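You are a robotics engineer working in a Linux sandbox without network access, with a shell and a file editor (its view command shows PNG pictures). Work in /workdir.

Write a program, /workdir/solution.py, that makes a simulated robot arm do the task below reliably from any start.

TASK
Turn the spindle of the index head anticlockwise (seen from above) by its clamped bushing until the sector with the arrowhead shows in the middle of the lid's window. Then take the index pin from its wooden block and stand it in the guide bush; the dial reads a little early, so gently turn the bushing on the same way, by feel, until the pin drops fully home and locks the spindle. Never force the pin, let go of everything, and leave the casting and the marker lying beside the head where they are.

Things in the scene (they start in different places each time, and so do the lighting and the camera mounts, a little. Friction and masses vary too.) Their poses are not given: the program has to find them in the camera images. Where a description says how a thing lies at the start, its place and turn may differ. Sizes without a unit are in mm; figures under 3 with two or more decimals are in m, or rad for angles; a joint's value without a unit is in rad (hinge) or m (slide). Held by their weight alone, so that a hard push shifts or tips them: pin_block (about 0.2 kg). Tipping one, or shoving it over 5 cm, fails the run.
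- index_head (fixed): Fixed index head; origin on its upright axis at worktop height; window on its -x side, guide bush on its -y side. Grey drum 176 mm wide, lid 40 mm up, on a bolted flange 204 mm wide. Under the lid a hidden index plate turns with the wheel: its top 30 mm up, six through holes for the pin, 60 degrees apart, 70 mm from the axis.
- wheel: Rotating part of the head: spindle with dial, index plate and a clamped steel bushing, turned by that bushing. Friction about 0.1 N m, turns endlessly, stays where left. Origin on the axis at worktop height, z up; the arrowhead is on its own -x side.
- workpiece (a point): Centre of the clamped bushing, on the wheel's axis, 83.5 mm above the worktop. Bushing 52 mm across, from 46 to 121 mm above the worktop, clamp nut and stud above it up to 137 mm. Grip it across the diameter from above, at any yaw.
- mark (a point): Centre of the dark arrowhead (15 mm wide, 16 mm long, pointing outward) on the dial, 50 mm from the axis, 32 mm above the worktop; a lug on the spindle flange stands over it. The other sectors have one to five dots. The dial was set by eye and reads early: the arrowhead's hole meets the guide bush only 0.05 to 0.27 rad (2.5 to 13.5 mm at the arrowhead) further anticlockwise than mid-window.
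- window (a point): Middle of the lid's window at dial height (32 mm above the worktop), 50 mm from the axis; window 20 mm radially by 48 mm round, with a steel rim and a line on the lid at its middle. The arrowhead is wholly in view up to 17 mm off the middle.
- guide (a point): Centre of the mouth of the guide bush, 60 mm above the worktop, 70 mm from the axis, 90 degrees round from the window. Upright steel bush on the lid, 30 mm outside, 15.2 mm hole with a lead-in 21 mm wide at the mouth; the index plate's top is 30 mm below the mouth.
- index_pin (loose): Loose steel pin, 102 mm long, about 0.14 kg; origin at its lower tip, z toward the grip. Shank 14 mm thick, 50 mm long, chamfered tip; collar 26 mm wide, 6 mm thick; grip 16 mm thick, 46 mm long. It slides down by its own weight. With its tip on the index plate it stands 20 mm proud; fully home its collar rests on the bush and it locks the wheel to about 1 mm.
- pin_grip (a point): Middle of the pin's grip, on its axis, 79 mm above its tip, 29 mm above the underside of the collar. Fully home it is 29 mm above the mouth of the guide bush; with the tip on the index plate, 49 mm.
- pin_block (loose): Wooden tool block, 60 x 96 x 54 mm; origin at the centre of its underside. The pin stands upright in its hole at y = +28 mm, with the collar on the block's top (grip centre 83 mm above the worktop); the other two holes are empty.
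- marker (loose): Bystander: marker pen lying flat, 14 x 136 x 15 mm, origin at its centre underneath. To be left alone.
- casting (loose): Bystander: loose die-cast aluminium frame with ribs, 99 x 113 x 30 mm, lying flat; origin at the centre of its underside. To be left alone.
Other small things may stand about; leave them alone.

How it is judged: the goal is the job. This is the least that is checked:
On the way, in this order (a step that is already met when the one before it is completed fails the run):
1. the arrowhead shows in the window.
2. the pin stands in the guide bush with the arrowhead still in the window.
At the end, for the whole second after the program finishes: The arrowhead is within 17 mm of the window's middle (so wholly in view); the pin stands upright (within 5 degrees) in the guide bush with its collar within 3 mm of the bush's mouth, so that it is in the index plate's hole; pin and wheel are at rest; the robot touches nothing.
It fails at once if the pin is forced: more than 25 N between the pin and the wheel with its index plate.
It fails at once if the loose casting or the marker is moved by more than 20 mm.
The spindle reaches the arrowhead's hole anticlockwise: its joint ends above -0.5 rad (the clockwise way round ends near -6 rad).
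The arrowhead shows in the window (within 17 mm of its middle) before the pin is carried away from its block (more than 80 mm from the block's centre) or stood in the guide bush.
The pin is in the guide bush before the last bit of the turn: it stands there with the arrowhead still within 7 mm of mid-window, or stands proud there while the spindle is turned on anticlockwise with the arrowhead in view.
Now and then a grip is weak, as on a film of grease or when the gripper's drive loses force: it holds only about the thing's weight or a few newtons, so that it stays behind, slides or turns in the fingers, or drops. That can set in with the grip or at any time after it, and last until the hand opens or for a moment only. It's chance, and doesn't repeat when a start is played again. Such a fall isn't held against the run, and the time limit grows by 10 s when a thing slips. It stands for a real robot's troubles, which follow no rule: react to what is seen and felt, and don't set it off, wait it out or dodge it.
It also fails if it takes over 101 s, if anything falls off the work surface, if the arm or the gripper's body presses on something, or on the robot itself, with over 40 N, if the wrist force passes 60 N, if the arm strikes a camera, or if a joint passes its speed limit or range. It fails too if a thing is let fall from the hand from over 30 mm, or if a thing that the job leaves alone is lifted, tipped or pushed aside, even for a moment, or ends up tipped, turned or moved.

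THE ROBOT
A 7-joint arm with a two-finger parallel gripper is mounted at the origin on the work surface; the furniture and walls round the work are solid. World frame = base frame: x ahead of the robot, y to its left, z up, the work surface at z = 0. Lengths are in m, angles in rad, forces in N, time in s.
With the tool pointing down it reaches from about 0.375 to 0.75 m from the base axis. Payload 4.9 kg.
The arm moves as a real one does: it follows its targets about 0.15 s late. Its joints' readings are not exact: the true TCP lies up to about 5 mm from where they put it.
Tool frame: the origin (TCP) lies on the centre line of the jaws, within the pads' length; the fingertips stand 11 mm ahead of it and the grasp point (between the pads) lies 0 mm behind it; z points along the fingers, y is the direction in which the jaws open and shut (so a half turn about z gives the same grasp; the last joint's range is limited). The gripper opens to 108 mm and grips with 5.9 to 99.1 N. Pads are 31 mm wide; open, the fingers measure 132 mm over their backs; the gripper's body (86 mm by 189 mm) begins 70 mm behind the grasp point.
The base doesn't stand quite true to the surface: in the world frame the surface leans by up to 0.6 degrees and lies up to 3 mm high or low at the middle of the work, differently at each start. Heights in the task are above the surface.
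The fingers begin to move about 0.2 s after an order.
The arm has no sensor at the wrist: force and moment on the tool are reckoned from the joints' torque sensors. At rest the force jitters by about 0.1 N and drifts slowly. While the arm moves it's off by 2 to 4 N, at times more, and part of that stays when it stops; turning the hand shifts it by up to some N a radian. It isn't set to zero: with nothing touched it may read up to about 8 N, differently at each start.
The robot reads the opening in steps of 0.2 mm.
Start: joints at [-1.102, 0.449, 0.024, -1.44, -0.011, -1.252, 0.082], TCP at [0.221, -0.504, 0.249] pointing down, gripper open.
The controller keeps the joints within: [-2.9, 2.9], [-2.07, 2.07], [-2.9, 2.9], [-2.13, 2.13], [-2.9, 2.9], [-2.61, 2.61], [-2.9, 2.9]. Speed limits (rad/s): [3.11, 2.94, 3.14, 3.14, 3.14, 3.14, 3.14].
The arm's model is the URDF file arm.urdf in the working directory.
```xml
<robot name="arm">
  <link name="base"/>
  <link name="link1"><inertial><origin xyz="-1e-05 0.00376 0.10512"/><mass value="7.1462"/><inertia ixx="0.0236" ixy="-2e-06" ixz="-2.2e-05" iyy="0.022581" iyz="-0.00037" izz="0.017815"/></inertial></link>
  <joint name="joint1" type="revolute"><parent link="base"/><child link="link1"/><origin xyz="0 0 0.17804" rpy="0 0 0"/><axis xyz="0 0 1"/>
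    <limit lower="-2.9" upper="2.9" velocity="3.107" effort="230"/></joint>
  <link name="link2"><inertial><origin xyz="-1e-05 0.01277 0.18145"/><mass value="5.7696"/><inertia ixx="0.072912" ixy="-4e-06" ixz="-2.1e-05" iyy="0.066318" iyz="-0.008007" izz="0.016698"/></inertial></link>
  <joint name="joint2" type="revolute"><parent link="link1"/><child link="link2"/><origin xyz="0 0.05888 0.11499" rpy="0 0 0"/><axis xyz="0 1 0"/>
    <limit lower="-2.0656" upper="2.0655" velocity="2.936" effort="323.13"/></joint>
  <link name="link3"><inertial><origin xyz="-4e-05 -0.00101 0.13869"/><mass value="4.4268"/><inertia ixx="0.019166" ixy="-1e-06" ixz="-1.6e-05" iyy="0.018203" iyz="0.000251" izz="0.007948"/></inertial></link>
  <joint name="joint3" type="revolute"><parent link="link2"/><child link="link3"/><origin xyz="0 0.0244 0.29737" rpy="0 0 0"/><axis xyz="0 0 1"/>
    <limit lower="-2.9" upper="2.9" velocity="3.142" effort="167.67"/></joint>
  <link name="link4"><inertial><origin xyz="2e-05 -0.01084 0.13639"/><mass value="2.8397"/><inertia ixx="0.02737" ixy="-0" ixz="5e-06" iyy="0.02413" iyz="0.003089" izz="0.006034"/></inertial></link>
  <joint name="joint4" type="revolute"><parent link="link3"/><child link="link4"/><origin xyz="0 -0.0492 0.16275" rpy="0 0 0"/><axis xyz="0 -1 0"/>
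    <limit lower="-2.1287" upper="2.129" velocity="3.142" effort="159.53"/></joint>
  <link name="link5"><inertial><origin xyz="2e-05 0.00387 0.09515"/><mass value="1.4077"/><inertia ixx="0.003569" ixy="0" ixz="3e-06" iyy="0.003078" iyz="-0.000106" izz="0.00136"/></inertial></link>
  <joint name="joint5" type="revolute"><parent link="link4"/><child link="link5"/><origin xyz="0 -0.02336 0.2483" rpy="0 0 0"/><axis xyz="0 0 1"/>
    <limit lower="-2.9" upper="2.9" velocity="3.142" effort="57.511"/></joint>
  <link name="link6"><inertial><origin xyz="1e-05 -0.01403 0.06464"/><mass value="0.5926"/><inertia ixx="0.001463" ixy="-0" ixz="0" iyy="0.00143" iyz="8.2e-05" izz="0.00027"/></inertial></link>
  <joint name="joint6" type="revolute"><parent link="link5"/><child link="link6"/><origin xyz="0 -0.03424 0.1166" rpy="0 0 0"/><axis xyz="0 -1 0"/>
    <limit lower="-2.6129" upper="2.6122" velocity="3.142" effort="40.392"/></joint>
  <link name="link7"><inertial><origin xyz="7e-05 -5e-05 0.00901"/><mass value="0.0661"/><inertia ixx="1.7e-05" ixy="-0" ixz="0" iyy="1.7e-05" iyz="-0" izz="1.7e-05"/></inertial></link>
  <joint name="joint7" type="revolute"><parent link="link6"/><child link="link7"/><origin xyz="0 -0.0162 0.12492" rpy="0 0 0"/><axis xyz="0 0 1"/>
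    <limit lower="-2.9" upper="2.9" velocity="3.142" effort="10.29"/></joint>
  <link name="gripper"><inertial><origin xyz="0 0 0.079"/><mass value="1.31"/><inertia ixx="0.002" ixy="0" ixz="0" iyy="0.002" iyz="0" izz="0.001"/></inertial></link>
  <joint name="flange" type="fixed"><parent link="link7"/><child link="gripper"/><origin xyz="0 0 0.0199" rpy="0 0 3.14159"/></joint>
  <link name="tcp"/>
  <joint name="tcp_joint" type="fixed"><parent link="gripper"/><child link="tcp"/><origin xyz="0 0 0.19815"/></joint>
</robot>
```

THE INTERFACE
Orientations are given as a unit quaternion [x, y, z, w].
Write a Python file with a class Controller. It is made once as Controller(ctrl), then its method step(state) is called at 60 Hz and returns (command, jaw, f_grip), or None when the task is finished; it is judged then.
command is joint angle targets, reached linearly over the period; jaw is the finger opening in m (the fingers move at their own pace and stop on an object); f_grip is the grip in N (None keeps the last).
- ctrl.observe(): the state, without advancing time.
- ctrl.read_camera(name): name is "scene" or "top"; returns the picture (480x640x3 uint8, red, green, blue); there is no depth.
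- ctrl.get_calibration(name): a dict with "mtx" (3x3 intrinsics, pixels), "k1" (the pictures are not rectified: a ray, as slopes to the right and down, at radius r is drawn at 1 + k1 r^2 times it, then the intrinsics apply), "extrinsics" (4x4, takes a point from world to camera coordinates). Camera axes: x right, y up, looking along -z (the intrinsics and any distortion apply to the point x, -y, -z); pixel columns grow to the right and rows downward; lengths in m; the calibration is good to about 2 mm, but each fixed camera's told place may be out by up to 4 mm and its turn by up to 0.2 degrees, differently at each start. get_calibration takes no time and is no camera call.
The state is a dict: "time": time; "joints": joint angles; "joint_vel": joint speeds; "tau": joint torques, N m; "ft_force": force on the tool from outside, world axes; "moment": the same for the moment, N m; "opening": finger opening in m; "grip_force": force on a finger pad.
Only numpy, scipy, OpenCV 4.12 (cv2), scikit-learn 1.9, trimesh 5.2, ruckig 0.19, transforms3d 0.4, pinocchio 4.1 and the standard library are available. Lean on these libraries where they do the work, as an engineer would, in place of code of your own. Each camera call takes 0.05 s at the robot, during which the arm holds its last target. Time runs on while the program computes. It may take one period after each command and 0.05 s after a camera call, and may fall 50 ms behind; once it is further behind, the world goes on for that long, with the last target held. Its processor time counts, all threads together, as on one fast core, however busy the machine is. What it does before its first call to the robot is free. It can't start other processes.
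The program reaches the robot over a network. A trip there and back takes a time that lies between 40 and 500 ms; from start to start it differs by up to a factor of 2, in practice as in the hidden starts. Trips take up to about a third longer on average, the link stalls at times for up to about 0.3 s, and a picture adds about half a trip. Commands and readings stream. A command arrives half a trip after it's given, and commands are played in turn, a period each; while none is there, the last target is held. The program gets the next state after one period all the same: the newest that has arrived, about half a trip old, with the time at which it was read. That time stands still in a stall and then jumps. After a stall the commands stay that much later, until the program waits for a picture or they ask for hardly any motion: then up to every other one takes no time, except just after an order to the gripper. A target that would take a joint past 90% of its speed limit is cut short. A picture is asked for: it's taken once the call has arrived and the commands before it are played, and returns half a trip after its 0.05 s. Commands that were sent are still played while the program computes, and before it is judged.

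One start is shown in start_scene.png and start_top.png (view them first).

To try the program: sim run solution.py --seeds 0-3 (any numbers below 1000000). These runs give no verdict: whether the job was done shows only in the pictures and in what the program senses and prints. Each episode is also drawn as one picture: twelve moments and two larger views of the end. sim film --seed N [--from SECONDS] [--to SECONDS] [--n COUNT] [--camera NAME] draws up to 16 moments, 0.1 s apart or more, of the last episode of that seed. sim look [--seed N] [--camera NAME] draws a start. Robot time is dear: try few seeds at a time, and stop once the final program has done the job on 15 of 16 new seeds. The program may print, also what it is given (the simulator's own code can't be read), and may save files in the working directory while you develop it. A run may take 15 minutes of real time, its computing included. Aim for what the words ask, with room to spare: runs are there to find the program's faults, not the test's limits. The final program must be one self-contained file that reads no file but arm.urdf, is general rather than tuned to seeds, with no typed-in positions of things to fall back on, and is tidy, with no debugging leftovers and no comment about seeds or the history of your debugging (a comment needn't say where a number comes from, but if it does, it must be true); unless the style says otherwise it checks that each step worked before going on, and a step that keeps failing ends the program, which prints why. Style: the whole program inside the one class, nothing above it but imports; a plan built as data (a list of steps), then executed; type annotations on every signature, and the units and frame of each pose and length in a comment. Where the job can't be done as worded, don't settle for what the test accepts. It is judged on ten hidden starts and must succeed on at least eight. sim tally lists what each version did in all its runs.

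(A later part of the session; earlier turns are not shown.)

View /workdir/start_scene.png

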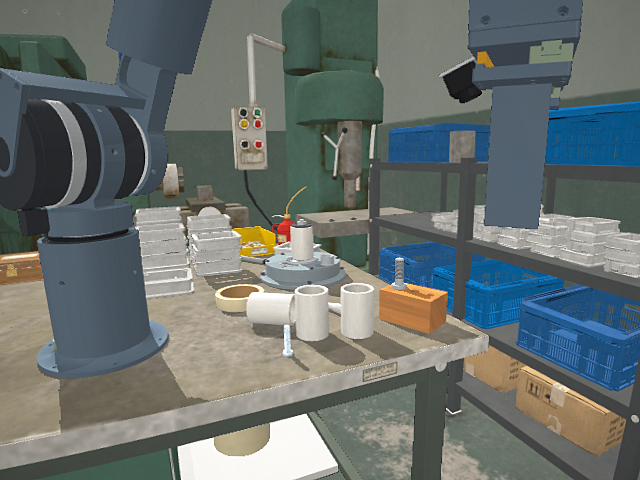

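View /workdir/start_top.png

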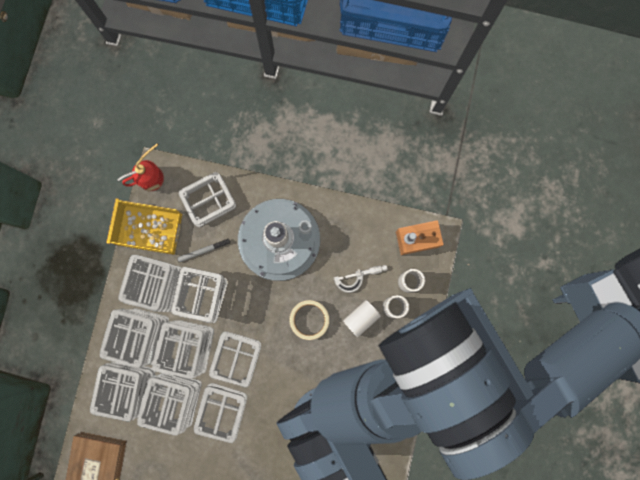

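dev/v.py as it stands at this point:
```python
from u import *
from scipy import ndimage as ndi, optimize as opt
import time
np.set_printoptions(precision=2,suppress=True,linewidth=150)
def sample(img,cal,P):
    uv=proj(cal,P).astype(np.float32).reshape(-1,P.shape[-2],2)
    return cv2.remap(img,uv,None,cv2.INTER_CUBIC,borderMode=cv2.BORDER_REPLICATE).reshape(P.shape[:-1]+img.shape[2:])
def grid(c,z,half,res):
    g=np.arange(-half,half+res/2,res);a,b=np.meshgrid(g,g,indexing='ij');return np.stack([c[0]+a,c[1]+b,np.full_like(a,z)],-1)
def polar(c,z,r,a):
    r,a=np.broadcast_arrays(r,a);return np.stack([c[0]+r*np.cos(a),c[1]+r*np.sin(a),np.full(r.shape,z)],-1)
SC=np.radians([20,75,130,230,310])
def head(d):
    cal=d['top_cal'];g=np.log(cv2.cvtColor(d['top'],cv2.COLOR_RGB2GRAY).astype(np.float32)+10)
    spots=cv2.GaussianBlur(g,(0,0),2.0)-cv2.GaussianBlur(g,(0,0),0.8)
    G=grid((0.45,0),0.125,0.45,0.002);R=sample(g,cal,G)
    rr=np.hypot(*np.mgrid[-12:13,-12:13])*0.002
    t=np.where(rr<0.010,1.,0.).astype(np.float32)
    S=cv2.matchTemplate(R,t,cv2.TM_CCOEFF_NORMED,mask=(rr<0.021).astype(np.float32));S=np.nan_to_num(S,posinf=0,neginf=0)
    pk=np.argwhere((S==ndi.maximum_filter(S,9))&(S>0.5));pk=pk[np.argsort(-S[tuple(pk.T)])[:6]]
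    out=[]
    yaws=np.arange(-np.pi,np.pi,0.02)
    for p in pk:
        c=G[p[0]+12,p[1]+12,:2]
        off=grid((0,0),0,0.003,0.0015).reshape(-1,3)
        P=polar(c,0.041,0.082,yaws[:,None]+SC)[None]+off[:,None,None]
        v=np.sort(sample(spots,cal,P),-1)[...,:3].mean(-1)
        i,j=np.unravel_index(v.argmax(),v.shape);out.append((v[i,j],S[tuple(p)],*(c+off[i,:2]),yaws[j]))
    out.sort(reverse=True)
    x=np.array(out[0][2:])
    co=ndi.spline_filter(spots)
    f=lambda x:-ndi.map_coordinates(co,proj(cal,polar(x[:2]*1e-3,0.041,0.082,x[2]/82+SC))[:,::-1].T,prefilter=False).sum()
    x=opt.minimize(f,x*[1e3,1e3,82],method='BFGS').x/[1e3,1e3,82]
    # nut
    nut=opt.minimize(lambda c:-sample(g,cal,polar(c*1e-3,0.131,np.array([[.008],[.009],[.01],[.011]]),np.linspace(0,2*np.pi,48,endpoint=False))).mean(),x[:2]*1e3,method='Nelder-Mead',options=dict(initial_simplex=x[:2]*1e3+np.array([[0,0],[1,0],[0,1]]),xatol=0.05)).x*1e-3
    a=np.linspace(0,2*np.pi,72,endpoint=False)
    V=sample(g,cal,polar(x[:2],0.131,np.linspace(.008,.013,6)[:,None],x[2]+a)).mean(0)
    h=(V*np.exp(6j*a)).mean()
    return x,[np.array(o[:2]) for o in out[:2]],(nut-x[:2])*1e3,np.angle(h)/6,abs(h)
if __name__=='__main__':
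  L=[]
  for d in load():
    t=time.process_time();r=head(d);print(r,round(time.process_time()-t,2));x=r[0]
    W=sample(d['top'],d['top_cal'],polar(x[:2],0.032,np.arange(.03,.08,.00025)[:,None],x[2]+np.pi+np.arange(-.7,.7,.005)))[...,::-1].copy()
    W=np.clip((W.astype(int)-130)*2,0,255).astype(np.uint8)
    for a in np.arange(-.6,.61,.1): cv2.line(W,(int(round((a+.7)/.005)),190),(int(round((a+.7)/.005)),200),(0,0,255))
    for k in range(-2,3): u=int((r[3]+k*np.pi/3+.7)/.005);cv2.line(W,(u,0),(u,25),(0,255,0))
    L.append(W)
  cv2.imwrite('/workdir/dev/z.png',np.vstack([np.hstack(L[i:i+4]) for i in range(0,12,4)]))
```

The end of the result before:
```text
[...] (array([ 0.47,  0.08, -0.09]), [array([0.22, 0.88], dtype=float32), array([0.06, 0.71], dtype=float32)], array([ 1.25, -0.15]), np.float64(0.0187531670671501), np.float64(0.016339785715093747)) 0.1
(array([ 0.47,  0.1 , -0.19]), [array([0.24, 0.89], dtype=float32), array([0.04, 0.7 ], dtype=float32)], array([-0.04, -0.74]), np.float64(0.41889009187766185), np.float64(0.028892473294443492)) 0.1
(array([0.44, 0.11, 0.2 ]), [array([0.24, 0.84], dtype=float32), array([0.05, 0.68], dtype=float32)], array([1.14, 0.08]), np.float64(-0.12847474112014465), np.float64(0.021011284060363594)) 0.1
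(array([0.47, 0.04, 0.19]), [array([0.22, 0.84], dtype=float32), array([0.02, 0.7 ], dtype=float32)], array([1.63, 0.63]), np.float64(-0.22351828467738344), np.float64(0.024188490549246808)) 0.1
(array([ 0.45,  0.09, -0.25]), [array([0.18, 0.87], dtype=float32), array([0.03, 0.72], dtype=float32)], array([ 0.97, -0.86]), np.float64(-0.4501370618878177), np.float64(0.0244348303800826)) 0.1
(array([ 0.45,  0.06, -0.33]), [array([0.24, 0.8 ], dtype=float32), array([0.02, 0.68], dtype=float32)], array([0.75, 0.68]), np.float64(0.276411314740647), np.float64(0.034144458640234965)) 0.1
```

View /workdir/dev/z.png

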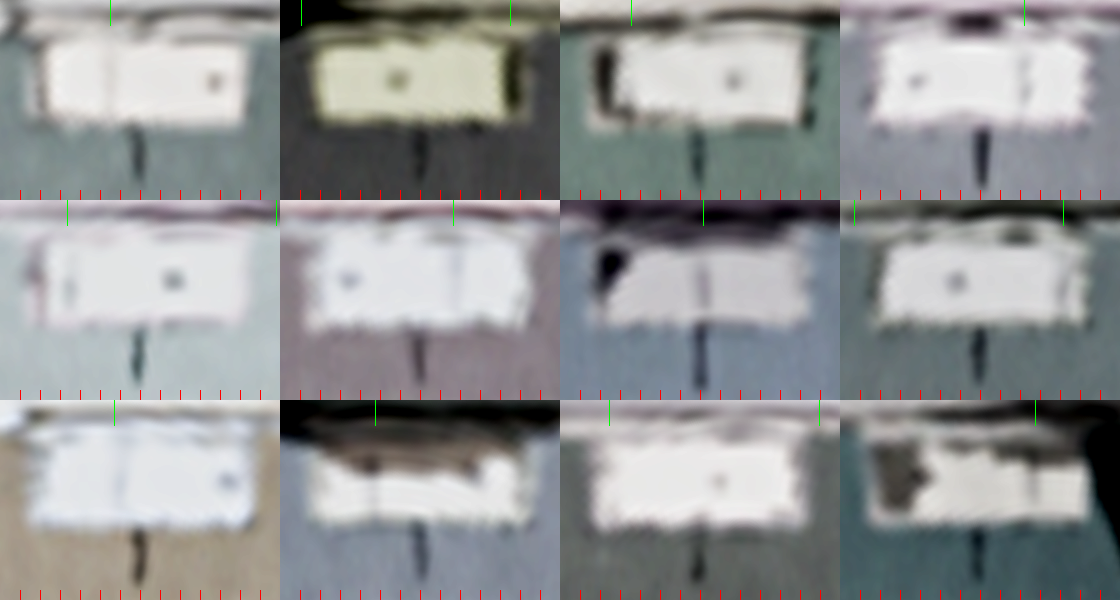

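```bash
cd /workdir; cat > dev/p.py <<'E'
from v import *
def orange(img):
    f=img.astype(np.float32);return (f[...,0]-f[...,2])/(f[...,0]+f[...,2]+10), (f[...,0]-f[...,1])/(f[...,0]+f[...,1]+10)
def block(d):
    cal=d['top_cal'];img=d['top']
    G=grid((0.45,0),0.054,0.45,0.002);R=sample(img,cal,G)
    hsv=cv2.cvtColor(R,cv2.COLOR_RGB2HSV);m=cv2.inRange(hsv,(5,110,70),(21,255,255))
    cs,_=cv2.findContours(m,cv2.RETR_EXTERNAL,cv2.CHAIN_APPROX_NONE)
    o=[]
    for c in cs:
        if cv2.contourArea(c)<300: continue
        (j,i),wh,a=cv2.minAreaRect(c);o.append((np.array([i*.002,j*.002-.45]),np.sort(wh)*2,cv2.contourArea(c)/np.prod(wh),np.median(hsv[int(i)-12:int(i)+12,int(j)-12:int(j)+12].reshape(-1,3),0)))
    return o
if __name__=='__main__':
  L=[];M=[]
  for d in load():
    o=block(d);print(o);c=min(o,key=lambda x:abs(x[1]-[64,100]).sum())[0]
    R=sample(d['top'],d['top_cal'],grid(c,.054,.07,.0005))[::-1,::-1];L.append(R[...,::-1])
    M.append(cv2.cvtColor(np.clip(orange(R)[0]*400,0,255).astype(np.uint8),cv2.COLOR_GRAY2BGR))
  cv2.imwrite('/workdir/dev/z.png',np.vstack([np.hstack(X[i:i+6]) for i in range(0,12,6) for X in (L,M)]))
E
python dev/p.py
```

View /workdir/dev/z.png

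```text
[(array([ 0.46, -0.16]), array([ 60.91, 103.7 ]), np.float64(0.9486870287622399), array([ 13., 141., 194.]))]
[(array([ 0.47, -0.15]), array([ 67.12, 100.17]), np.float64(0.9343553536893854), array([ 12., 153., 202.])), (array([0.47, 0.41]), array([110.54, 110.81]), np.float64(0.19886672533579158), array([ 21., 133., 220.]))]
[(array([ 0.45, -0.22]), array([ 61.46, 105.83]), np.float64(0.9446159898645834), array([ 14., 146., 214.]))]
[(array([ 0.47, -0.15]), array([65.48, 96.04]), np.float64(0.9466704218377897), array([ 13., 140., 200.]))]
[(array([ 0.41, -0.25]), array([66.48, 99.16]), np.float64(0.9432448975299261), array([ 15., 137., 235.]))]
[(array([ 0.43, -0.21]), array([64., 98.]), np.float64(0.9403698979591837), array([ 14., 149., 230.]))]
[(array([ 0.45, -0.18]), array([61.6 , 98.47]), np.float64(0.9478880647368193), array([ 14., 136., 209.]))]
[(array([ 0.42, -0.19]), array([62.48, 98.92]), np.float64(0.942696666994069), array([ 13., 146., 183.]))]
[(array([ 0.48, -0.11]), array([67.45, 99.29]), np.float64(0.9370864840823717), array([ 14., 149., 234.]))]
[(array([ 0.46, -0.16]), array([65.73, 99.05]), np.float64(0.9397565809730574), array([ 14., 148., 217.]))]
[(array([ 0.43, -0.2 ]), array([ 62.29, 102.84]), np.float64(0.9409836998931747), array([ 13., 140., 230.]))]
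[(array([0.49, 0.41]), array([ 79.92, 125.83]), np.float64(0.2762376735721013), array([ 21., 137., 160.])), (array([ 0.46, -0.16]), array([ 65.04, 100.9 ]), np.float64(0.9350371377345631), array([ 13., 143., 178.]))]
```

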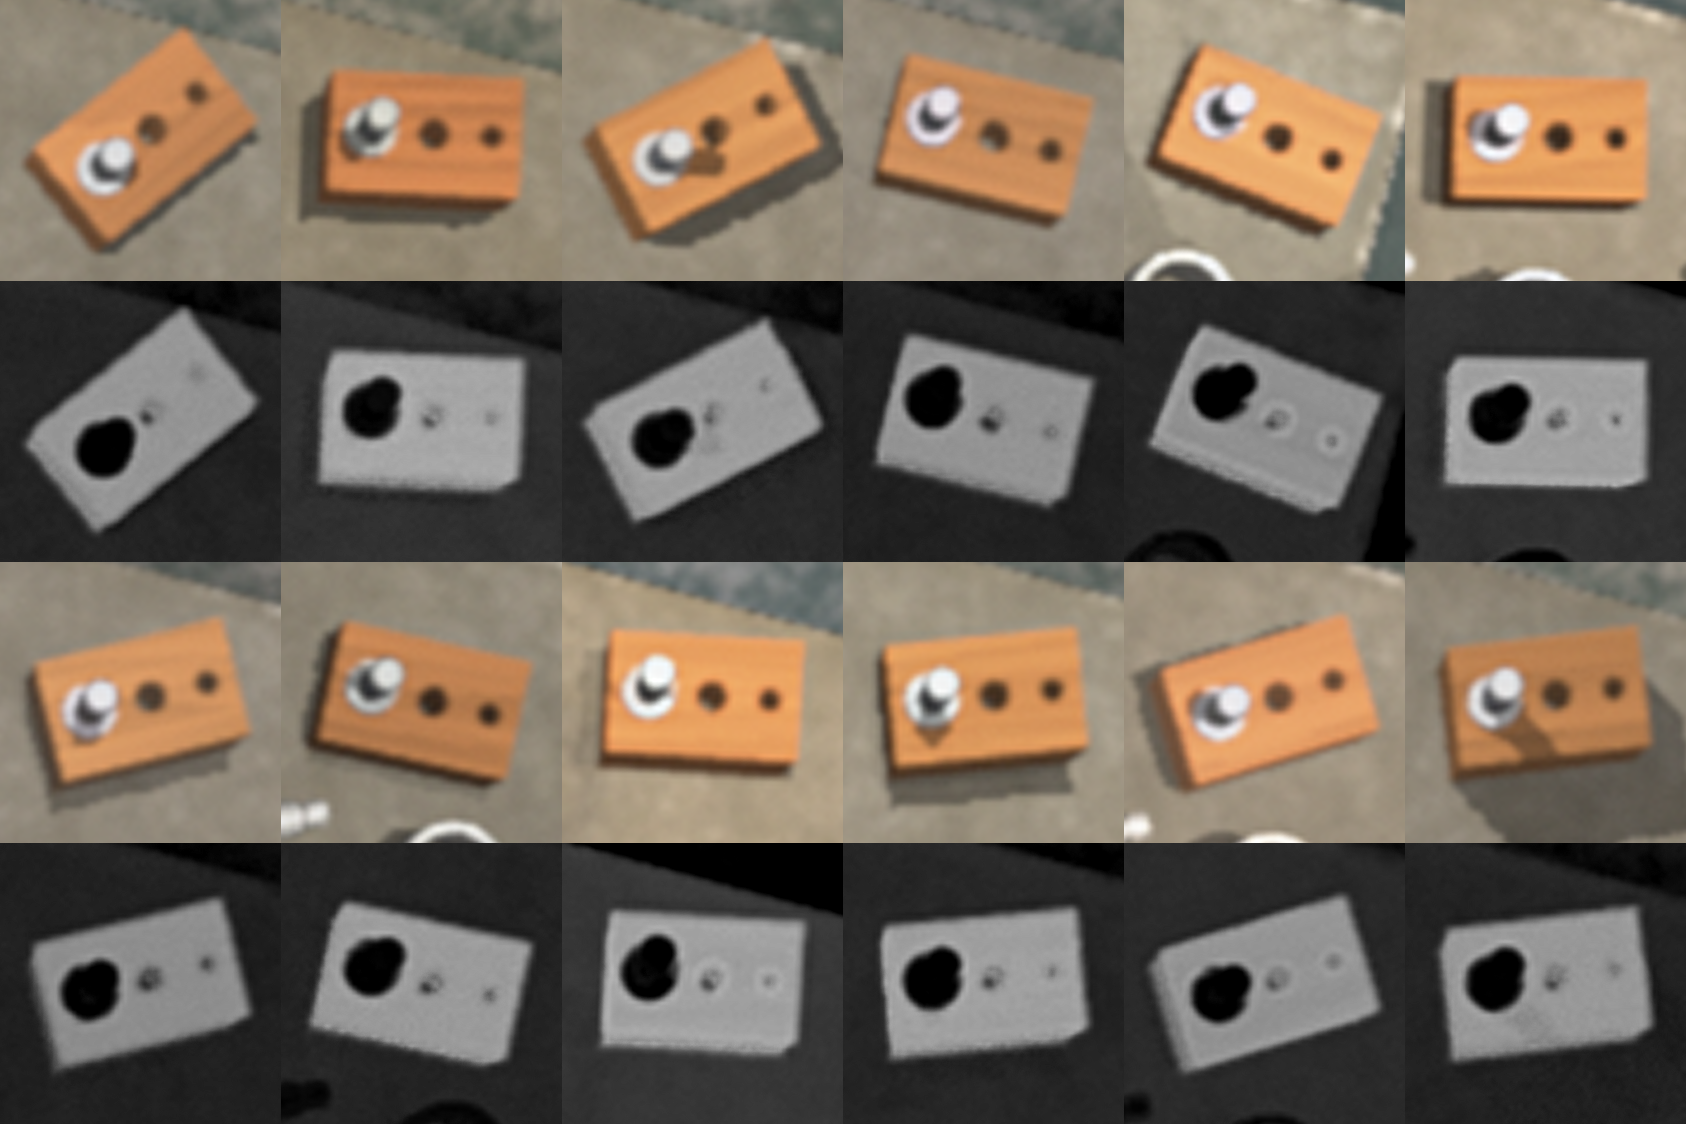

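```bash
cd /workdir; mkdir -p dev/log; cat > dev/proto.py <<'E'
import numpy as np, cv2, pinocchio as pin, ruckig, pickle, os
from scipy import ndimage as ndi, optimize as opt
E
python - <<'E'
import re
u=open('/workdir/dev/u.py').read();v=open('/workdir/dev/v.py').read();p=open('/workdir/dev/p.py').read()
s=u[u.index('def proj'):u.index('def rect')]+v[v.index('def sample'):v.index("if __name__")]+p[p.index('def orange'):p.index("if __name__")]
open('/workdir/dev/proto.py','a').write(s)
E
cat >> dev/proto.py <<'E'
def findpin(d):
    cal=d['top_cal'];c=min(block(d),key=lambda x:abs(x[1]-[64,100]).sum())[0]
    G=grid(c,.06,.07,.0005);R=sample(d['top'],cal,G).astype(np.float32);o=orange(R)[0]
    m=o>0.22;h=ndi.binary_fill_holes(m)&~m;l,n=ndi.label(h);b=l==1+np.argmax(ndi.sum(h,l,range(1,n+1)))
    cen=G[b].mean(0)[:2];cam=np.linalg.inv(cal['extrinsics'])[:3,3]
    return cen-(cen-cam[:2])/(cam[2]-.06)*0.004
class Controller:
    def __init__(s,ctrl):
        s.c=ctrl;s.m=pin.buildModelFromUrdf('arm.urdf');s.D=s.m.createData();s.F=s.m.getFrameId('tcp')
        s.st=ctrl.observe();s.q=s.st['joints'].copy();s.pose=s.fk(s.q);s.jaw=0.09;s.f=6;s.log=[];s.pics=[];s.tag='';s.g=s.run()
    def fk(s,q):
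        pin.framesForwardKinematics(s.m,s.D,q);T=s.D.oMf[s.F];return np.r_[T.translation,np.arctan2(T.rotation[1,0],T.rotation[0,0])]
    def ik(s,P):
        q=s.q.copy();c,n=np.cos(P[3]),np.sin(P[3]);R=np.array([[c,n,0],[n,-c,0],[0,0,-1]]);I=[0,1,3,4,5,6]
        for _ in range(3):
            J=pin.computeFrameJacobian(s.m,s.D,q,s.F,pin.LOCAL_WORLD_ALIGNED);T=pin.updateFramePlacement(s.m,s.D,s.F)
            q[I]+=np.linalg.solve(J[:,I],np.r_[P[:3]-T.translation,pin.log3(R@T.rotation.T)])
        return q
    def move(s,P,v=.4,w=1.8):
        i=ruckig.InputParameter(4);i.current_position=list(s.pose);i.target_position=list(P);i.max_velocity=[v]*3+[w];i.max_acceleration=[1.2]*3+[6];i.max_jerk=[8]*3+[40];i.synchronization=ruckig.Synchronization.Phase
        T=ruckig.Trajectory(4);ruckig.Ruckig(4).calculate(i,T)
        for t in np.arange(1/60,T.duration+1/60,1/60):
            s.pose=np.array(T.at_time(min(t,T.duration))[0]);s.q=s.ik(s.pose);yield
    def wait(s,t):
        for _ in range(int(t*60)):yield
    def pic(s,n):
        im=s.c.read_camera(n);s.pics.append((s.tag,n,im,s.pose.copy()));return im
    def run(s):
        d={'top':s.pic('top'),'top_cal':s.c.get_calibration('top')};s.pic('scene')
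        x,_,_,ph,_=head(d);pp=findpin(d);s.info=dict(x=x,pp=pp,cal={n:s.c.get_calibration(n) for n in('top','scene')});print(x,ph,pp)
        c=x[:2].copy();y0=x[2]
        yield from s.move([*c,.18,y0]);yield from s.move([*c,.10,y0]);yield from s.wait(1)
        for yaw in (y0,y0-np.pi/2,y0,y0-np.pi/2):
            s.tag='rot';yield from s.move([*c,.10,yaw]);yield from s.wait(1)
            f0=s.st['ft_force'];s.tag='close';s.jaw=0.04;yield from s.wait(2.2)
            ax=np.array([-np.sin(yaw),np.cos(yaw)]);df=(s.st['ft_force']-f0)[:2]@ax;e=(s.st['opening']-.052)/2
            print('probe',s.st['opening'],df,s.st['grip_force'],(s.fk(s.st['joints'])-s.pose)*1e3)
            c+=ax*np.sign(df)*e;s.tag='corr';yield from s.move([*c,.1,yaw],.02);yield from s.wait(1);print(' after',s.st['opening'],s.st['ft_force']-f0)
            s.tag='open';s.jaw=.08;yield from s.wait(.7)
        off=c-x[:2];print('off',off)
        a=(ph+np.pi/6)%(np.pi/3)-np.pi/3
        if a>-.36:a-=np.pi/3
        print('arrow',a)
        s.tag='turn';s.f=20;s.jaw=.04;yield from s.wait(1.2);yield from s.move([*c,.1,yaw-a-.02],w=.8);yield from s.wait(.3);s.jaw=.08;yield from s.wait(.8)
        s.tag='away';yield from s.move([*c,.18,s.pose[3]]);p=pp+off;yield from s.move([*p,.18,-.68]);yield from s.wait(.3);s.pic('top');s.pic('scene')
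        s.tag='pick';s.jaw=.045;yield from s.move([*p,.083,-.68]);yield from s.wait(.4);s.f=6;s.jaw=0;yield from s.wait(1.5);s.pic('scene');s.f=25;yield from s.wait(.4)
        s.tag='lift';yield from s.move([*p,.18,-.68],.12);yield from s.wait(.4);s.pic('scene')
        g=c+.07*np.array([np.sin(y0),-np.cos(y0)])
        s.tag='carry';yield from s.move([*g,.18,-.68],.25);yield from s.wait(.4);s.pic('scene');s.pic('top')
        yield from s.move([*g,.149,-.68],.1);s.f=6;yield from s.wait(.8);s.pic('scene')
        s.tag='insert';yield from s.move([*g,.107,-.68],.015);yield from s.wait(.8);s.pic('scene')
        s.tag='release';s.jaw=.036;yield from s.wait(1);yield from s.move([*g,.18,-.68]);yield from s.wait(.3);s.pic('scene');s.jaw=.08
        y=y0-np.pi/2-.15
        yield from s.move([*c,.18,y]);yield from s.move([*c,.1,y]);yield from s.wait(.8);s.tag='grip2';s.f=10;s.jaw=.04;yield from s.wait(1.5);s.pic('scene')
        s.tag='feel';yield from s.move([*c,.1,y+.34],w=.08);yield from s.wait(1);s.pic('scene')
        s.tag='end';s.jaw=.08;yield from s.wait(.8);yield from s.move([*c,.18,y+.34]);yield from s.move([*p,.18,-.68]);yield from s.wait(.3);s.pic('top');s.pic('scene')
    def step(s,st):
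        s.st=st;s.log.append((s.tag,dict(st),s.pose.copy(),s.fk(st['joints']),s.jaw,s.f))
        try:next(s.g)
        except StopIteration:
            k=len(os.listdir('/workdir/dev/log'));pickle.dump((s.log,s.pics,s.info),open(f'/workdir/dev/log/{k:03d}.pkl','wb'));return None
        return s.q,s.jaw,s.f
E
time sim run dev/proto.py --seeds 0-0; python -c "import matplotlib"
```

```text
seed 0: ran (70.93 s, 0.06 s of it while the program computed)
  peaks (forces smoothed over 0.04 s; joint_speed as a share of its limit): {'wrist_N': 18.88, 'joint_speed': 0.8}
  printed:
    [ 0.47495741  0.06758642 -0.34207265] -0.14986624668541637 [ 0.44818862 -0.14359434]
    probe 0.053105 -11.444344850823567 5.9980986843584105 [-1.0860641  -2.99021567 -0.1389216  -0.73679084]
     after 0.052245 [ -2.90654714 -10.72093621   6.06300744]
    probe 0.052245 -1.8314185394375218 5.997510971916817 [-0.37502944  0.21706926 -0.01950058 -0.22218573]
     after 0.052245 [-3.48517763  1.82102959 -0.59130573]
    probe 0.052675 -9.251562738986259 6.024725923198275 [-0.94081174 -2.74611496  0.03529962 -2.27828867]
     after 0.052245 [-0.3866467  -8.09353431 -2.24630128]
    probe 0.052245 -0.8430185805647425 5.998263300548103 [-0.26506481  0.16433036 -0.01856478 -0.10077183]
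     after 0.052245 [-2.34159017 -0.04956826 -0.50947211]
    off [-0.00052935 -0.00075625]
    arrow -0.6734650222837152
seed 0 drawn, picture: /workdir/pics/film_13_0.png
1 run

real	1m2.417s
user	0m0.021s
sys	0m0.014s
Traceback (most recent call last):
  File "<string>", line 1, in <module>
    import matplotlib
ModuleNotFoundError: No module named 'matplotlib'
```

View /workdir/pics/film_13_0.png

```bash
cd /workdir; cat > dev/tr.py <<'E'
import pickle,sys,numpy as np,glob
np.set_printoptions(precision=1,suppress=True,linewidth=200,floatmode='fixed',sign=' ')
f=sorted(glob.glob('/workdir/dev/log/*.pkl'))[int(sys.argv[1])];log,pics,info=pickle.load(open(f,'rb'))
t0,t1,n=float(sys.argv[2]),float(sys.argv[3]),int(sys.argv[4])
for i,(tag,st,cmd,me,jaw,f) in enumerate(log):
    if i%n==0 and t0<=st['time']<=t1: print(f"{tag[:8]:8s} {st['time']:5.2f}",cmd*1e3,(me-cmd)*1e3,f"j{jaw*1e3:.0f} o{st['opening']*1e3:.1f} g{st['grip_force']:.1f}",st['ft_force'],f"{st['moment'][2]:.3f} {st['tau'][6]:.3f}")
E
python dev/tr.py 0 3 20 8
```

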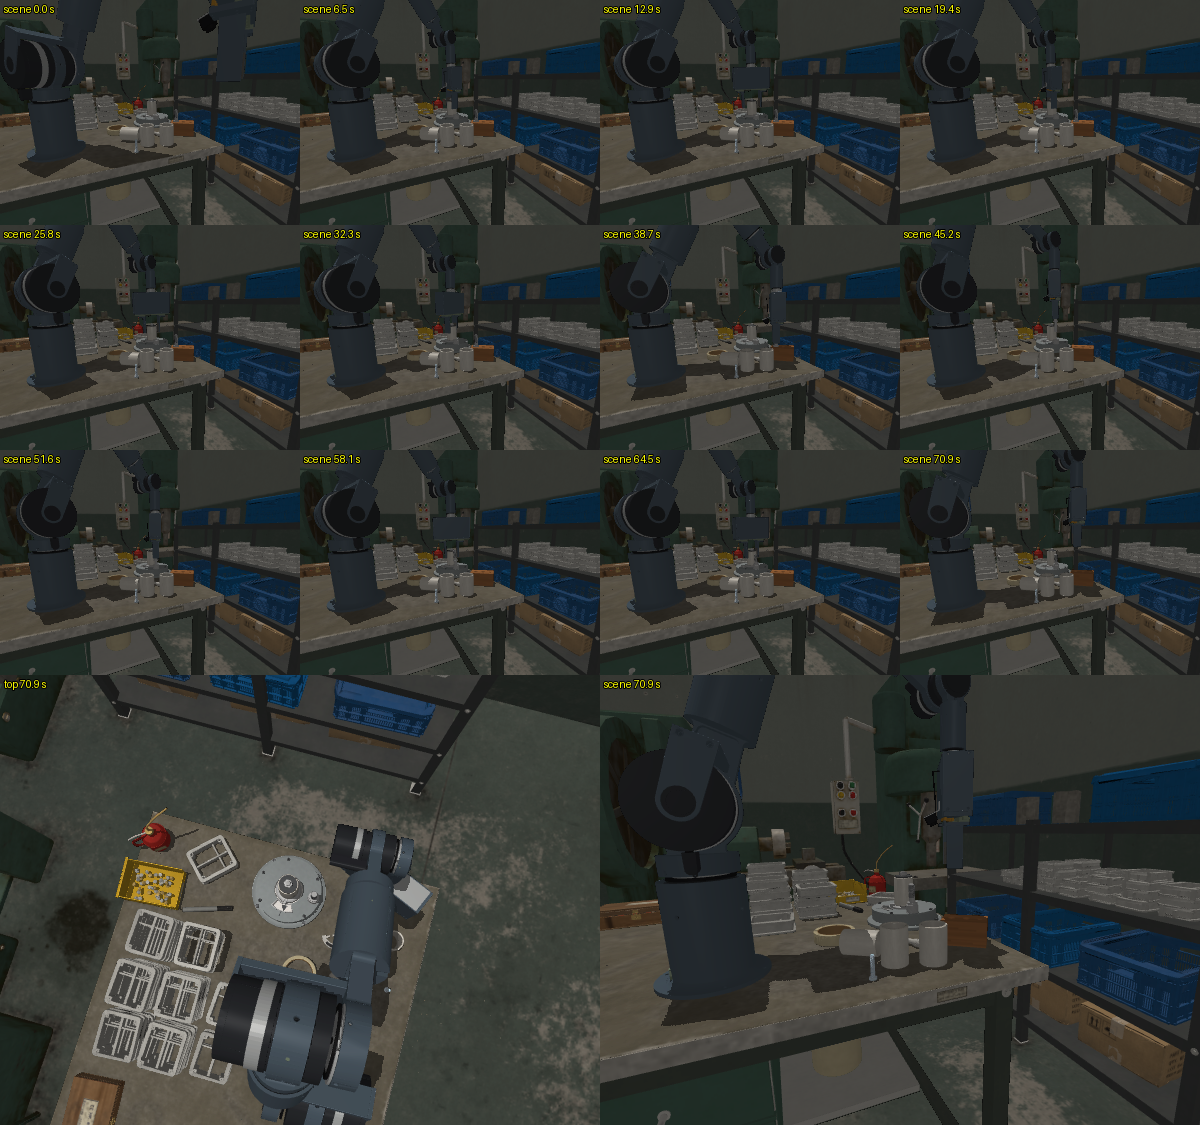

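```text
          3.06 [ 471.6   60.1  180.9 -352.8] [ -94.7 -215.6   27.2 -306.6] j90 o90.1 g0.0 [-0.2  1.4 -3.2] 0.061 0.181
          3.14 [ 474.9   67.5  180.0 -342.2] [ -83.4 -189.6   24.2 -269.2] j90 o90.1 g0.0 [-3.0 -0.6 -2.7] 0.073 0.189
          3.35 [ 475.0   67.6  179.2 -342.1] [ -47.0 -106.2   14.7 -150.2] j90 o90.1 g0.0 [-3.1 -0.2 -2.4] 0.106 0.205
          3.41 [ 475.0   67.6  166.8 -342.1] [ -36.9  -83.3   24.3 -117.2] j90 o90.1 g0.0 [-3.9  1.4 -3.4] 0.178 0.277
          3.54 [ 475.0   67.6  138.6 -342.1] [-16.9 -37.5  46.6 -51.6] j90 o90.1 g0.0 [-2.9  1.9 -3.4] 0.154 0.255
          3.67 [ 475.0   67.6  111.2 -342.1] [ -5.6  -9.5  69.9 -12.0] j90 o90.1 g0.0 [-3.7  3.0 -2.8] 0.209 0.306
          3.86 [ 475.0   67.6  100.5 -342.1] [-1.0 -0.9 79.6 -0.9] j90 o90.1 g0.0 [-3.8 -0.4 -2.4] 0.148 0.245
          4.02 [ 475.0   67.6  100.0 -342.1] [ 0.2 -0.7 79.0 -1.5] j90 o90.1 g0.0 [-4.4  1.4 -1.3] 0.207 0.312
          4.16 [ 475.0   67.6  100.0 -342.1] [ 1.3 -0.5 64.8 -1.6] j90 o90.1 g0.0 [-3.4  1.5 -1.1] 0.189 0.300
          4.21 [ 475.0   67.6  100.0 -342.1] [ 1.2 -0.5 55.5 -1.6] j90 o90.1 g0.0 [-2.5  1.2 -2.2] 0.135 0.245
          4.34 [ 475.0   67.6  100.0 -342.1] [ 0.4 -0.7 27.0 -1.7] j90 o90.1 g0.0 [-4.7  0.4 -4.2] 0.195 0.311
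          4.53 [ 475.0   67.6  100.0 -342.1] [-0.9 -0.9  2.7 -1.6] j90 o90.1 g0.0 [-3.7 -0.0 -2.1] 0.129 0.240
          4.67 [ 475.0   67.6  100.0 -342.1] [ 0.2 -0.3  0.7 -0.7] j90 o90.1 g0.0 [-4.4  0.9 -2.4] 0.194 0.299
          4.78 [ 475.0   67.6  100.0 -342.1] [ 0.3 -0.1  0.6 -0.3] j90 o90.1 g0.0 [-4.3  0.5 -2.4] 0.180 0.292
          4.95 [ 475.0   67.6  100.0 -342.1] [ 0.3  0.0  0.5 -0.1] j90 o90.1 g0.0 [-4.2  0.6 -2.6] 0.184 0.286
rot       5.01 [ 475.0   67.6  100.0 -342.1] [ 0.2  0.0  0.5 -0.0] j90 o90.1 g0.0 [-4.4  0.5 -2.5] 0.190 0.295
rot       5.14 [ 475.0   67.6  100.0 -342.1] [ 0.2  0.0  0.5 -0.0] j90 o90.1 g0.0 [-4.3  0.4 -2.5] 0.184 0.286
rot       5.33 [ 475.0   67.6  100.0 -342.1] [ 0.1  0.0  0.2  0.0] j90 o90.1 g0.0 [-4.2  0.5 -2.7] 0.182 0.285
rot       5.42 [ 475.0   67.6  100.0 -342.1] [ 0.0  0.0  0.1  0.0] j90 o90.1 g0.0 [-4.3  0.5 -2.5] 0.179 0.291
rot       5.58 [ 475.0   67.6  100.0 -342.1] [ 0.0  0.0  0.0  0.0] j90 o90.1 g0.0 [-4.2  0.3 -2.5] 0.175 0.284
rot       5.72 [ 475.0   67.6  100.0 -342.1] [ 0.0  0.0  0.0  0.0] j90 o90.1 g0.0 [-4.1  0.2 -2.3] 0.173 0.270
rot       5.86 [ 475.0   67.6  100.0 -342.1] [ 0.0  0.0  0.0  0.0] j90 o90.1 g0.0 [-4.1  0.5 -2.4] 0.178 0.284
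close     5.97 [ 475.0   67.6  100.0 -342.1] [ 0.0  0.0  0.0  0.0] j40 o90.1 g0.0 [-4.2  0.4 -2.4] 0.175 0.271
close     6.04 [ 475.0   67.6  100.0 -342.1] [ 0.0  0.0  0.0  0.0] j40 o90.1 g0.0 [-4.1  0.3 -2.4] 0.178 0.284
close     6.28 [ 475.0   67.6  100.0 -342.1] [ 0.0  0.0  0.0  0.0] j40 o90.1 g0.0 [-4.1  0.4 -2.4] 0.173 0.279
close     6.33 [ 475.0   67.6  100.0 -342.1] [-0.0  0.0 -0.0  0.0] j40 o90.1 g0.0 [-4.0  0.3 -2.6] 0.174 0.275
close     6.53 [ 475.0   67.6  100.0 -342.1] [-0.0  0.0  0.0  0.0] j40 o90.1 g0.0 [-4.2  0.4 -2.6] 0.173 0.280
close     6.62 [ 475.0   67.6  100.0 -342.1] [-0.0 -0.0  0.0  0.0] j40 o88.6 g0.0 [-4.3  0.3 -2.4] 0.167 0.274
close     6.70 [ 475.0   67.6  100.0 -342.1] [-0.0  0.0  0.0  0.0] j40 o80.8 g0.0 [-4.2  0.4 -2.4] 0.176 0.281
close     6.92 [ 475.0   67.6  100.0 -342.1] [-0.7 -1.9 -0.1  0.7] j40 o55.5 g6.1 [ -5.6 -11.6  -1.1] 0.240 0.265
close     7.08 [ 475.0   67.6  100.0 -342.1] [-1.1 -3.0 -0.1 -0.7] j40 o53.1 g6.0 [ -6.3 -11.3  -2.5] 0.231 0.275
close     7.14 [ 475.0   67.6  100.0 -342.1] [-1.1 -3.0 -0.1 -0.7] j40 o53.1 g6.0 [ -6.4 -11.3  -2.2] 0.232 0.271
close     7.35 [ 475.0   67.6  100.0 -342.1] [-1.1 -3.0 -0.1 -0.7] j40 o53.1 g6.0 [ -6.3 -11.0  -2.2] 0.235 0.276
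close     7.47 [ 475.0   67.6  100.0 -342.1] [-1.1 -3.0 -0.1 -0.7] j40 o53.1 g6.0 [ -6.4 -11.2  -2.5] 0.231 0.275
close     7.59 [ 475.0   67.6  100.0 -342.1] [-1.1 -3.0 -0.1 -0.7] j40 o53.1 g6.0 [ -6.4 -11.2  -2.3] 0.233 0.271
close     7.70 [ 475.0   67.6  100.0 -342.1] [-1.1 -3.0 -0.1 -0.7] j40 o53.1 g6.0 [ -6.4 -11.3  -2.2] 0.230 0.272
close     7.86 [ 475.0   67.6  100.0 -342.1] [-1.1 -3.0 -0.1 -0.7] j40 o53.1 g6.0 [ -6.4 -11.3  -2.4] 0.232 0.272
close     8.00 [ 475.0   67.6  100.0 -342.1] [-1.1 -3.0 -0.1 -0.7] j40 o53.1 g6.0 [ -6.3 -11.1  -2.3] 0.230 0.277
close     8.16 [ 475.0   67.6  100.0 -342.1] [-1.1 -3.0 -0.1 -0.7] j40 o53.1 g6.0 [ -6.3 -11.2  -2.3] 0.232 0.270
corr      8.24 [ 474.8   67.1  100.0 -342.1] [-0.9 -2.5 -0.1 -0.7] j40 o53.1 g6.0 [ -6.4 -11.2  -2.2] 0.227 0.271
corr      8.38 [ 474.8   67.1  100.0 -342.1] [-0.9 -2.5 -0.1 -0.7] j40 o53.1 g6.0 [ -6.2 -11.1  -2.6] 0.229 0.269
corr      8.53 [ 474.8   67.1  100.0 -342.1] [-0.9 -2.5 -0.1 -0.7] j40 o53.1 g6.0 [ -6.3 -11.1  -2.2] 0.226 0.271
corr      8.65 [ 474.8   67.1  100.0 -342.1] [-0.9 -2.5 -0.1 -0.7] j40 o53.1 g6.0 [ -6.3 -11.3  -2.3] 0.231 0.278
corr      8.80 [ 474.8   67.1  100.0 -342.1] [-1.0 -2.7 -0.2 -1.1] j40 o52.7 g6.0 [ -6.6 -10.9   1.6] 0.203 0.085
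corr      8.88 [ 474.8   67.1  100.0 -342.1] [-1.0 -2.9 -0.2 -1.1] j40 o52.2 g6.0 [ -6.9 -10.6   2.8] 0.214 0.084
corr      9.00 [ 474.8   67.1  100.0 -342.1] [-1.0 -2.9 -0.2 -1.1] j40 o52.2 g6.0 [ -7.1 -10.3   3.3] 0.202 0.082
corr      9.22 [ 474.8   67.1  100.0 -342.1] [-1.0 -2.9 -0.2 -1.1] j40 o52.2 g6.0 [ -7.1 -10.5   3.5] 0.203 0.084
open      9.35 [ 474.8   67.1  100.0 -342.1] [-1.0 -2.9 -0.2 -1.1] j80 o52.2 g6.0 [ -7.0 -10.4   3.4] 0.197 0.078
open      9.45 [ 474.8   67.1  100.0 -342.1] [-1.0 -2.9 -0.2 -1.1] j80 o52.2 g6.0 [ -7.1 -10.4   3.3] 0.200 0.076
open      9.62 [ 474.8   67.1  100.0 -342.1] [-1.0 -2.9 -0.2 -1.1] j80 o52.2 g6.0 [ -7.0 -10.3   3.6] 0.202 0.079
open      9.75 [ 474.8   67.1  100.0 -342.1] [-1.0 -2.9 -0.2 -1.1] j80 o52.2 g6.0 [ -7.3 -10.5   3.4] 0.194 0.084
open      9.87 [ 474.8   67.1  100.0 -342.1] [-1.0 -2.9 -0.2 -1.1] j80 o52.2 g6.0 [ -7.2 -10.5   3.2] 0.196 0.077
rot      10.00 [ 474.8   67.1  100.0 -342.1] [-0.9 -2.5 -0.2 -1.2] j80 o53.8 g0.0 [-4.7  0.4 -3.1] 0.179 0.079
rot      10.13 [ 474.8   67.1  100.0 -364.6] [-0.4 -0.6 -0.4 22.4] j80 o68.6 g0.0 [-3.2  1.9 -2.4] 0.179 0.078
rot      10.28 [ 474.8   67.1  100.0 -477.9] [ -0.4  -0.4  -0.4 135.8] j80 o79.3 g0.0 [-3.2  1.1 -2.5] 0.153 0.058
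rot      10.35 [ 474.8   67.1  100.0 -687.3] [ -0.3  -0.3  -0.4 345.2] j80 o79.8 g0.0 [-3.3  1.1 -2.3] 0.160 0.060
rot      10.48 [ 474.8   67.1  100.0 -927.1] [ -0.2  -0.1  -0.3 585.0] j80 o80.0 g0.0 [-3.2  1.6 -2.5] 0.175 0.071
rot      10.68 [  474.8    67.1   100.0 -1167.1] [ -0.1  -0.0  -0.2 818.5] j80 o80.0 g0.0 [-2.8  1.2 -2.4] 0.148 0.318
rot      10.82 [  474.8    67.1   100.0 -1407.1] [   0.0    0.0   -0.1 1001.6] j80 o80.0 g0.0 [-3.5  0.6 -1.7] 0.159 0.392
rot      10.93 [  474.8    67.1   100.0 -1644.0] [   0.0    0.0   -0.1 1116.6] j80 o80.0 g0.0 [-3.1  1.2 -4.5] 0.171 0.397
rot      11.07 [  474.8    67.1   100.0 -1826.2] [   0.0    0.0   -0.1 1078.1] j80 o80.0 g0.0 [-2.7  1.6 -4.0] 0.129 0.307
rot      11.22 [  474.8    67.1   100.0 -1904.9] [  0.0   0.0  -0.1 908.3] j80 o80.0 g0.0 [-1.1  1.4 -4.1] 0.068 0.237
rot      11.35 [  474.8    67.1   100.0 -1912.9] [  0.0   0.0  -0.1 677.4] j80 o80.0 g0.0 [ 0.2  2.7 -3.0] 0.128 0.292
rot      11.47 [  474.8    67.1   100.0 -1912.9] [  0.0   0.0  -0.1 467.9] j80 o80.0 g0.0 [ 1.5  1.0 -3.8] 0.058 0.198
rot      11.53 [  474.8    67.1   100.0 -1912.9] [  0.0   0.0  -0.1 365.6] j80 o80.0 g0.0 [ 2.8  1.6 -2.2] 0.108 0.219
rot      11.72 [  474.8    67.1   100.0 -1912.9] [ 0.0  0.0 -0.1 95.9] j80 o80.0 g0.0 [ 5.2 -0.4 -2.9] 0.105 0.121
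rot      11.88 [  474.8    67.1   100.0 -1912.9] [ 0.0  0.0 -0.1 17.4] j80 o80.0 g0.0 [ 5.2 -0.9 -3.3] 0.110 0.166
rot      12.02 [  474.8    67.1   100.0 -1912.9] [ 0.0  0.0 -0.1  3.4] j80 o80.0 g0.0 [ 5.6 -1.1 -3.8] 0.103 0.197
rot      12.13 [  474.8    67.1   100.0 -1912.9] [ 0.0  0.0 -0.1  0.8] j80 o80.0 g0.0 [ 5.4 -0.9 -3.6] 0.123 0.222
rot      12.27 [  474.8    67.1   100.0 -1912.9] [ 0.1  0.1 -0.0  0.1] j80 o80.0 g0.0 [ 5.1 -0.9 -3.7] 0.124 0.222
close    12.38 [  474.8    67.1   100.0 -1912.9] [ 0.1  0.1  0.0  0.0] j40 o80.0 g0.0 [ 5.2 -0.4 -3.6] 0.124 0.226
close    12.51 [  474.8    67.1   100.0 -1912.9] [ 0.1  0.1  0.0  0.0] j40 o80.0 g0.0 [ 5.3 -0.4 -3.5] 0.123 0.233
close    12.60 [  474.8    67.1   100.0 -1912.9] [ 0.1  0.1  0.0  0.0] j40 o80.0 g0.0 [ 5.5 -0.6 -3.4] 0.130 0.227
close    12.73 [  474.8    67.1   100.0 -1912.9] [ 0.1  0.1  0.0  0.1] j40 o80.0 g0.0 [ 5.1 -0.4 -3.5] 0.127 0.228
close    12.93 [  474.8    67.1   100.0 -1912.9] [ 0.1  0.1  0.0  0.1] j40 o80.0 g0.0 [ 5.4 -0.4 -3.4] 0.137 0.243
close    13.08 [  474.8    67.1   100.0 -1912.9] [ 0.0  0.1  0.0  0.1] j40 o69.9 g0.0 [ 5.5 -0.5 -3.1] 0.133 0.239
close    13.20 [  474.8    67.1   100.0 -1912.9] [ 0.0  0.1  0.0  0.1] j40 o54.8 g0.0 [ 5.6 -0.4 -3.2] 0.135 0.237
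close    13.35 [  474.8    67.1   100.0 -1912.9] [-0.4  0.2 -0.0 -0.4] j40 o52.2 g6.0 [ 4.6 -2.5 -3.9] 0.075 0.092
close    13.47 [  474.8    67.1   100.0 -1912.9] [-0.4  0.2 -0.0 -0.4] j40 o52.2 g6.0 [ 4.2 -2.1 -4.1] 0.068 0.061
close    13.60 [  474.8    67.1   100.0 -1912.9] [-0.4  0.2 -0.0 -0.3] j40 o52.2 g6.0 [ 3.9 -1.4 -4.0] 0.063 0.023
close    13.74 [  474.8    67.1   100.0 -1912.9] [-0.4  0.2 -0.0 -0.3] j40 o52.2 g6.0 [ 3.9 -0.7 -4.2] 0.042 -0.018
close    13.88 [  474.8    67.1   100.0 -1912.9] [-0.4  0.2 -0.0 -0.2] j40 o52.2 g6.0 [ 3.5 -0.1 -4.1] 0.045 -0.046
close    14.02 [  474.8    67.1   100.0 -1912.9] [-0.4  0.2 -0.0 -0.2] j40 o52.2 g6.0 [ 3.6 -0.1 -4.0] 0.040 -0.053
close    14.15 [  474.8    67.1   100.0 -1912.9] [-0.4  0.2 -0.0 -0.2] j40 o52.2 g6.0 [ 3.5  0.1 -4.1] 0.044 -0.057
close    14.26 [  474.8    67.1   100.0 -1912.9] [-0.4  0.2 -0.0 -0.2] j40 o52.2 g6.0 [ 3.5 -0.1 -4.2] 0.043 -0.049
close    14.38 [  474.8    67.1   100.0 -1912.9] [-0.4  0.2 -0.0 -0.2] j40 o52.2 g6.0 [ 3.4 -0.1 -4.3] 0.049 -0.051
corr     14.52 [  474.8    67.1   100.0 -1912.9] [-0.4  0.2 -0.0 -0.2] j40 o52.2 g6.0 [ 3.4 -0.0 -4.2] 0.045 -0.048
corr     14.68 [  474.7    67.1   100.0 -1912.9] [-0.3  0.2 -0.0 -0.2] j40 o52.2 g6.0 [ 3.5 -0.1 -4.3] 0.042 -0.054
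corr     14.82 [  474.7    67.1   100.0 -1912.9] [-0.3  0.2 -0.0 -0.2] j40 o52.2 g6.0 [ 3.5 -0.1 -4.3] 0.036 -0.055
corr     14.93 [  474.7    67.1   100.0 -1912.9] [-0.3  0.2 -0.0 -0.2] j40 o52.2 g6.0 [ 3.6 -0.1 -4.3] 0.042 -0.053
corr     15.03 [  474.7    67.1   100.0 -1912.9] [-0.3  0.2 -0.0 -0.2] j40 o52.2 g6.0 [ 3.4 -0.2 -4.2] 0.041 -0.051
corr     15.14 [  474.7    67.1   100.0 -1912.9] [-0.3  0.2 -0.0 -0.2] j40 o52.2 g6.0 [ 3.4  0.0 -4.3] 0.042 -0.021
corr     15.34 [  474.7    67.1   100.0 -1912.9] [-0.3  0.2 -0.0 -0.2] j40 o52.2 g6.0 [ 3.1  0.7 -4.4] 0.027 -0.031
corr     15.45 [  474.7    67.1   100.0 -1912.9] [-0.3  0.2 -0.0 -0.2] j40 o52.2 g6.0 [ 2.5  0.7 -4.0] 0.021 -0.027
corr     15.59 [  474.7    67.1   100.0 -1912.9] [-0.2  0.2 -0.0 -0.1] j40 o52.2 g6.0 [ 1.7  1.2 -4.1] 0.003 -0.046
open     15.74 [  474.7    67.1   100.0 -1912.9] [-0.2  0.2 -0.0 -0.1] j80 o52.2 g6.0 [ 1.6  1.6 -3.7] 0.008 -0.057
open     15.88 [  474.7    67.1   100.0 -1912.9] [-0.2  0.2 -0.0 -0.1] j80 o52.2 g6.0 [ 0.9  2.0 -3.1] -0.005 -0.061
open     16.02 [  474.7    67.1   100.0 -1912.9] [-0.2  0.2 -0.0 -0.1] j80 o52.2 g6.0 [ 0.9  2.1 -3.3] -0.007 -0.069
open     16.15 [  474.7    67.1   100.0 -1912.9] [-0.2  0.2 -0.0 -0.1] j80 o52.2 g6.0 [ 0.9  2.1 -3.3] -0.006 -0.068
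open     16.29 [  474.7    67.1   100.0 -1912.9] [ 0.5 -0.1  0.1  1.1] j80 o55.9 g0.0 [ 4.5 -0.9 -3.4] 0.080 -0.021
rot      16.38 [  474.7    67.1   100.0 -1906.2] [ 0.7 -0.1  0.1 -5.4] j80 o65.4 g0.0 [ 3.6 -1.0 -3.3] 0.068 -0.030
rot      16.53 [  474.7    67.1   100.0 -1832.0] [  0.7  -0.1   0.1 -79.6] j80 o79.1 g0.0 [ 3.7 -0.9 -3.1] 0.071 -0.032
rot      16.67 [  474.7    67.1   100.0 -1654.0] [   0.7   -0.1    0.1 -257.6] j80 o80.0 g0.0 [ 3.9 -0.9 -3.2] 0.071 -0.028
rot      16.80 [  474.7    67.1   100.0 -1417.9] [   0.7   -0.1    0.1 -493.7] j80 o80.0 g0.0 [ 3.9 -0.9 -3.1] 0.070 -0.032
rot      16.95 [  474.7    67.1   100.0 -1177.9] [   0.7   -0.2    0.1 -727.0] j80 o80.0 g0.0 [ 4.0 -1.7 -3.6] 0.040 -0.135
rot      17.07 [ 474.7   67.1  100.0 -937.9] [   0.7   -0.2    0.1 -916.4] j80 o80.0 g0.0 [ 4.7  0.7 -1.4] 0.139 0.009
rot      17.22 [ 474.7   67.1  100.0 -698.0] [    0.7    -0.2     0.1 -1049.2] j80 o80.0 g0.0 [ 3.4 -0.0 -2.9] 0.054 -0.199
rot      17.33 [ 474.7   67.1  100.0 -485.5] [    0.7    -0.2     0.1 -1100.4] j80 o80.0 g0.0 [ 3.3  0.1 -3.5] 0.045 -0.158
rot      17.46 [ 474.7   67.1  100.0 -367.4] [    0.7    -0.2     0.1 -1007.2] j80 o80.0 g0.0 [ 1.0 -0.1 -3.2] -0.016 -0.184
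rot      17.59 [ 474.7   67.1  100.0 -342.2] [   0.7   -0.2    0.1 -795.4] j80 o80.0 g0.0 [-0.6  2.3 -4.1] 0.097 -0.061
rot      17.75 [ 474.7   67.1  100.0 -342.1] [   0.7   -0.2    0.1 -550.3] j80 o80.0 g0.0 [-1.7  2.8 -2.5] 0.151 -0.041
rot      17.88 [ 474.7   67.1  100.0 -342.1] [   0.7   -0.2    0.1 -345.2] j80 o80.0 g0.0 [-1.8  1.6 -4.2] 0.114 -0.007
rot      18.00 [ 474.7   67.1  100.0 -342.1] [   0.7   -0.2    0.1 -163.3] j80 o80.0 g0.0 [-2.7  1.7 -1.8] 0.156 0.117
rot      18.10 [ 474.7   67.1  100.0 -342.1] [  0.7  -0.2   0.1 -68.1] j80 o80.0 g0.0 [-3.4  0.7 -2.3] 0.162 0.144
rot      18.16 [ 474.7   67.1  100.0 -342.1] [  0.7  -0.2   0.1 -36.1] j80 o80.0 g0.0 [-3.0  1.3 -3.5] 0.159 0.121
rot      18.32 [ 474.7   67.1  100.0 -342.1] [ 0.6 -0.2  0.1 -4.4] j80 o80.0 g0.0 [-3.6 -0.8 -3.6] 0.130 0.029
rot      18.55 [ 474.7   67.1  100.0 -342.1] [ 0.2 -0.1  0.1  0.2] j80 o80.0 g0.0 [-3.3 -0.6 -2.7] 0.118 0.010
close    18.64 [ 474.7   67.1  100.0 -342.1] [ 0.2 -0.1  0.1  0.2] j40 o80.0 g0.0 [-3.7 -0.7 -2.7] 0.116 0.016
close    18.79 [ 474.7   67.1  100.0 -342.1] [ 0.1 -0.0  0.1  0.2] j40 o80.0 g0.0 [-3.5 -0.6 -3.0] 0.124 0.018
close    18.93 [ 474.7   67.1  100.0 -342.1] [ 0.1 -0.0  0.1  0.1] j40 o80.0 g0.0 [-3.5 -0.7 -2.9] 0.119 0.014
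close    19.06 [ 474.7   67.1  100.0 -342.1] [ 0.0 -0.0  0.1  0.1] j40 o80.0 g0.0 [-3.4 -0.8 -2.8] 0.106 0.006
close    19.18 [ 474.7   67.1  100.0 -342.1] [ 0.0 -0.1  0.1 -0.0] j40 o80.0 g0.0 [-3.4 -0.7 -2.8] 0.114 0.032
close    19.36 [ 474.7   67.1  100.0 -342.1] [ 0.0 -0.1  0.1 -0.1] j40 o75.5 g0.0 [-3.6 -0.5 -3.2] 0.123 0.029
close    19.48 [ 474.7   67.1  100.0 -342.1] [ 0.0 -0.1  0.1 -0.1] j40 o60.4 g0.0 [-3.4 -0.4 -3.3] 0.112 0.026
close    19.62 [ 474.7   67.1  100.0 -342.1] [-0.9 -2.5  0.0 -1.9] j40 o53.1 g6.1 [ -3.1 -11.2  -7.9] 0.226 0.146
close    19.72 [ 474.7   67.1  100.0 -342.1] [-0.9 -2.7  0.0 -2.3] j40 o52.7 g6.0 [ -3.7 -10.6  -7.5] 0.239 0.177
close    19.84 [ 474.7   67.1  100.0 -342.1] [-0.9 -2.7  0.0 -2.3] j40 o52.7 g6.0 [ -3.5 -10.5  -7.7] 0.230 0.174
```

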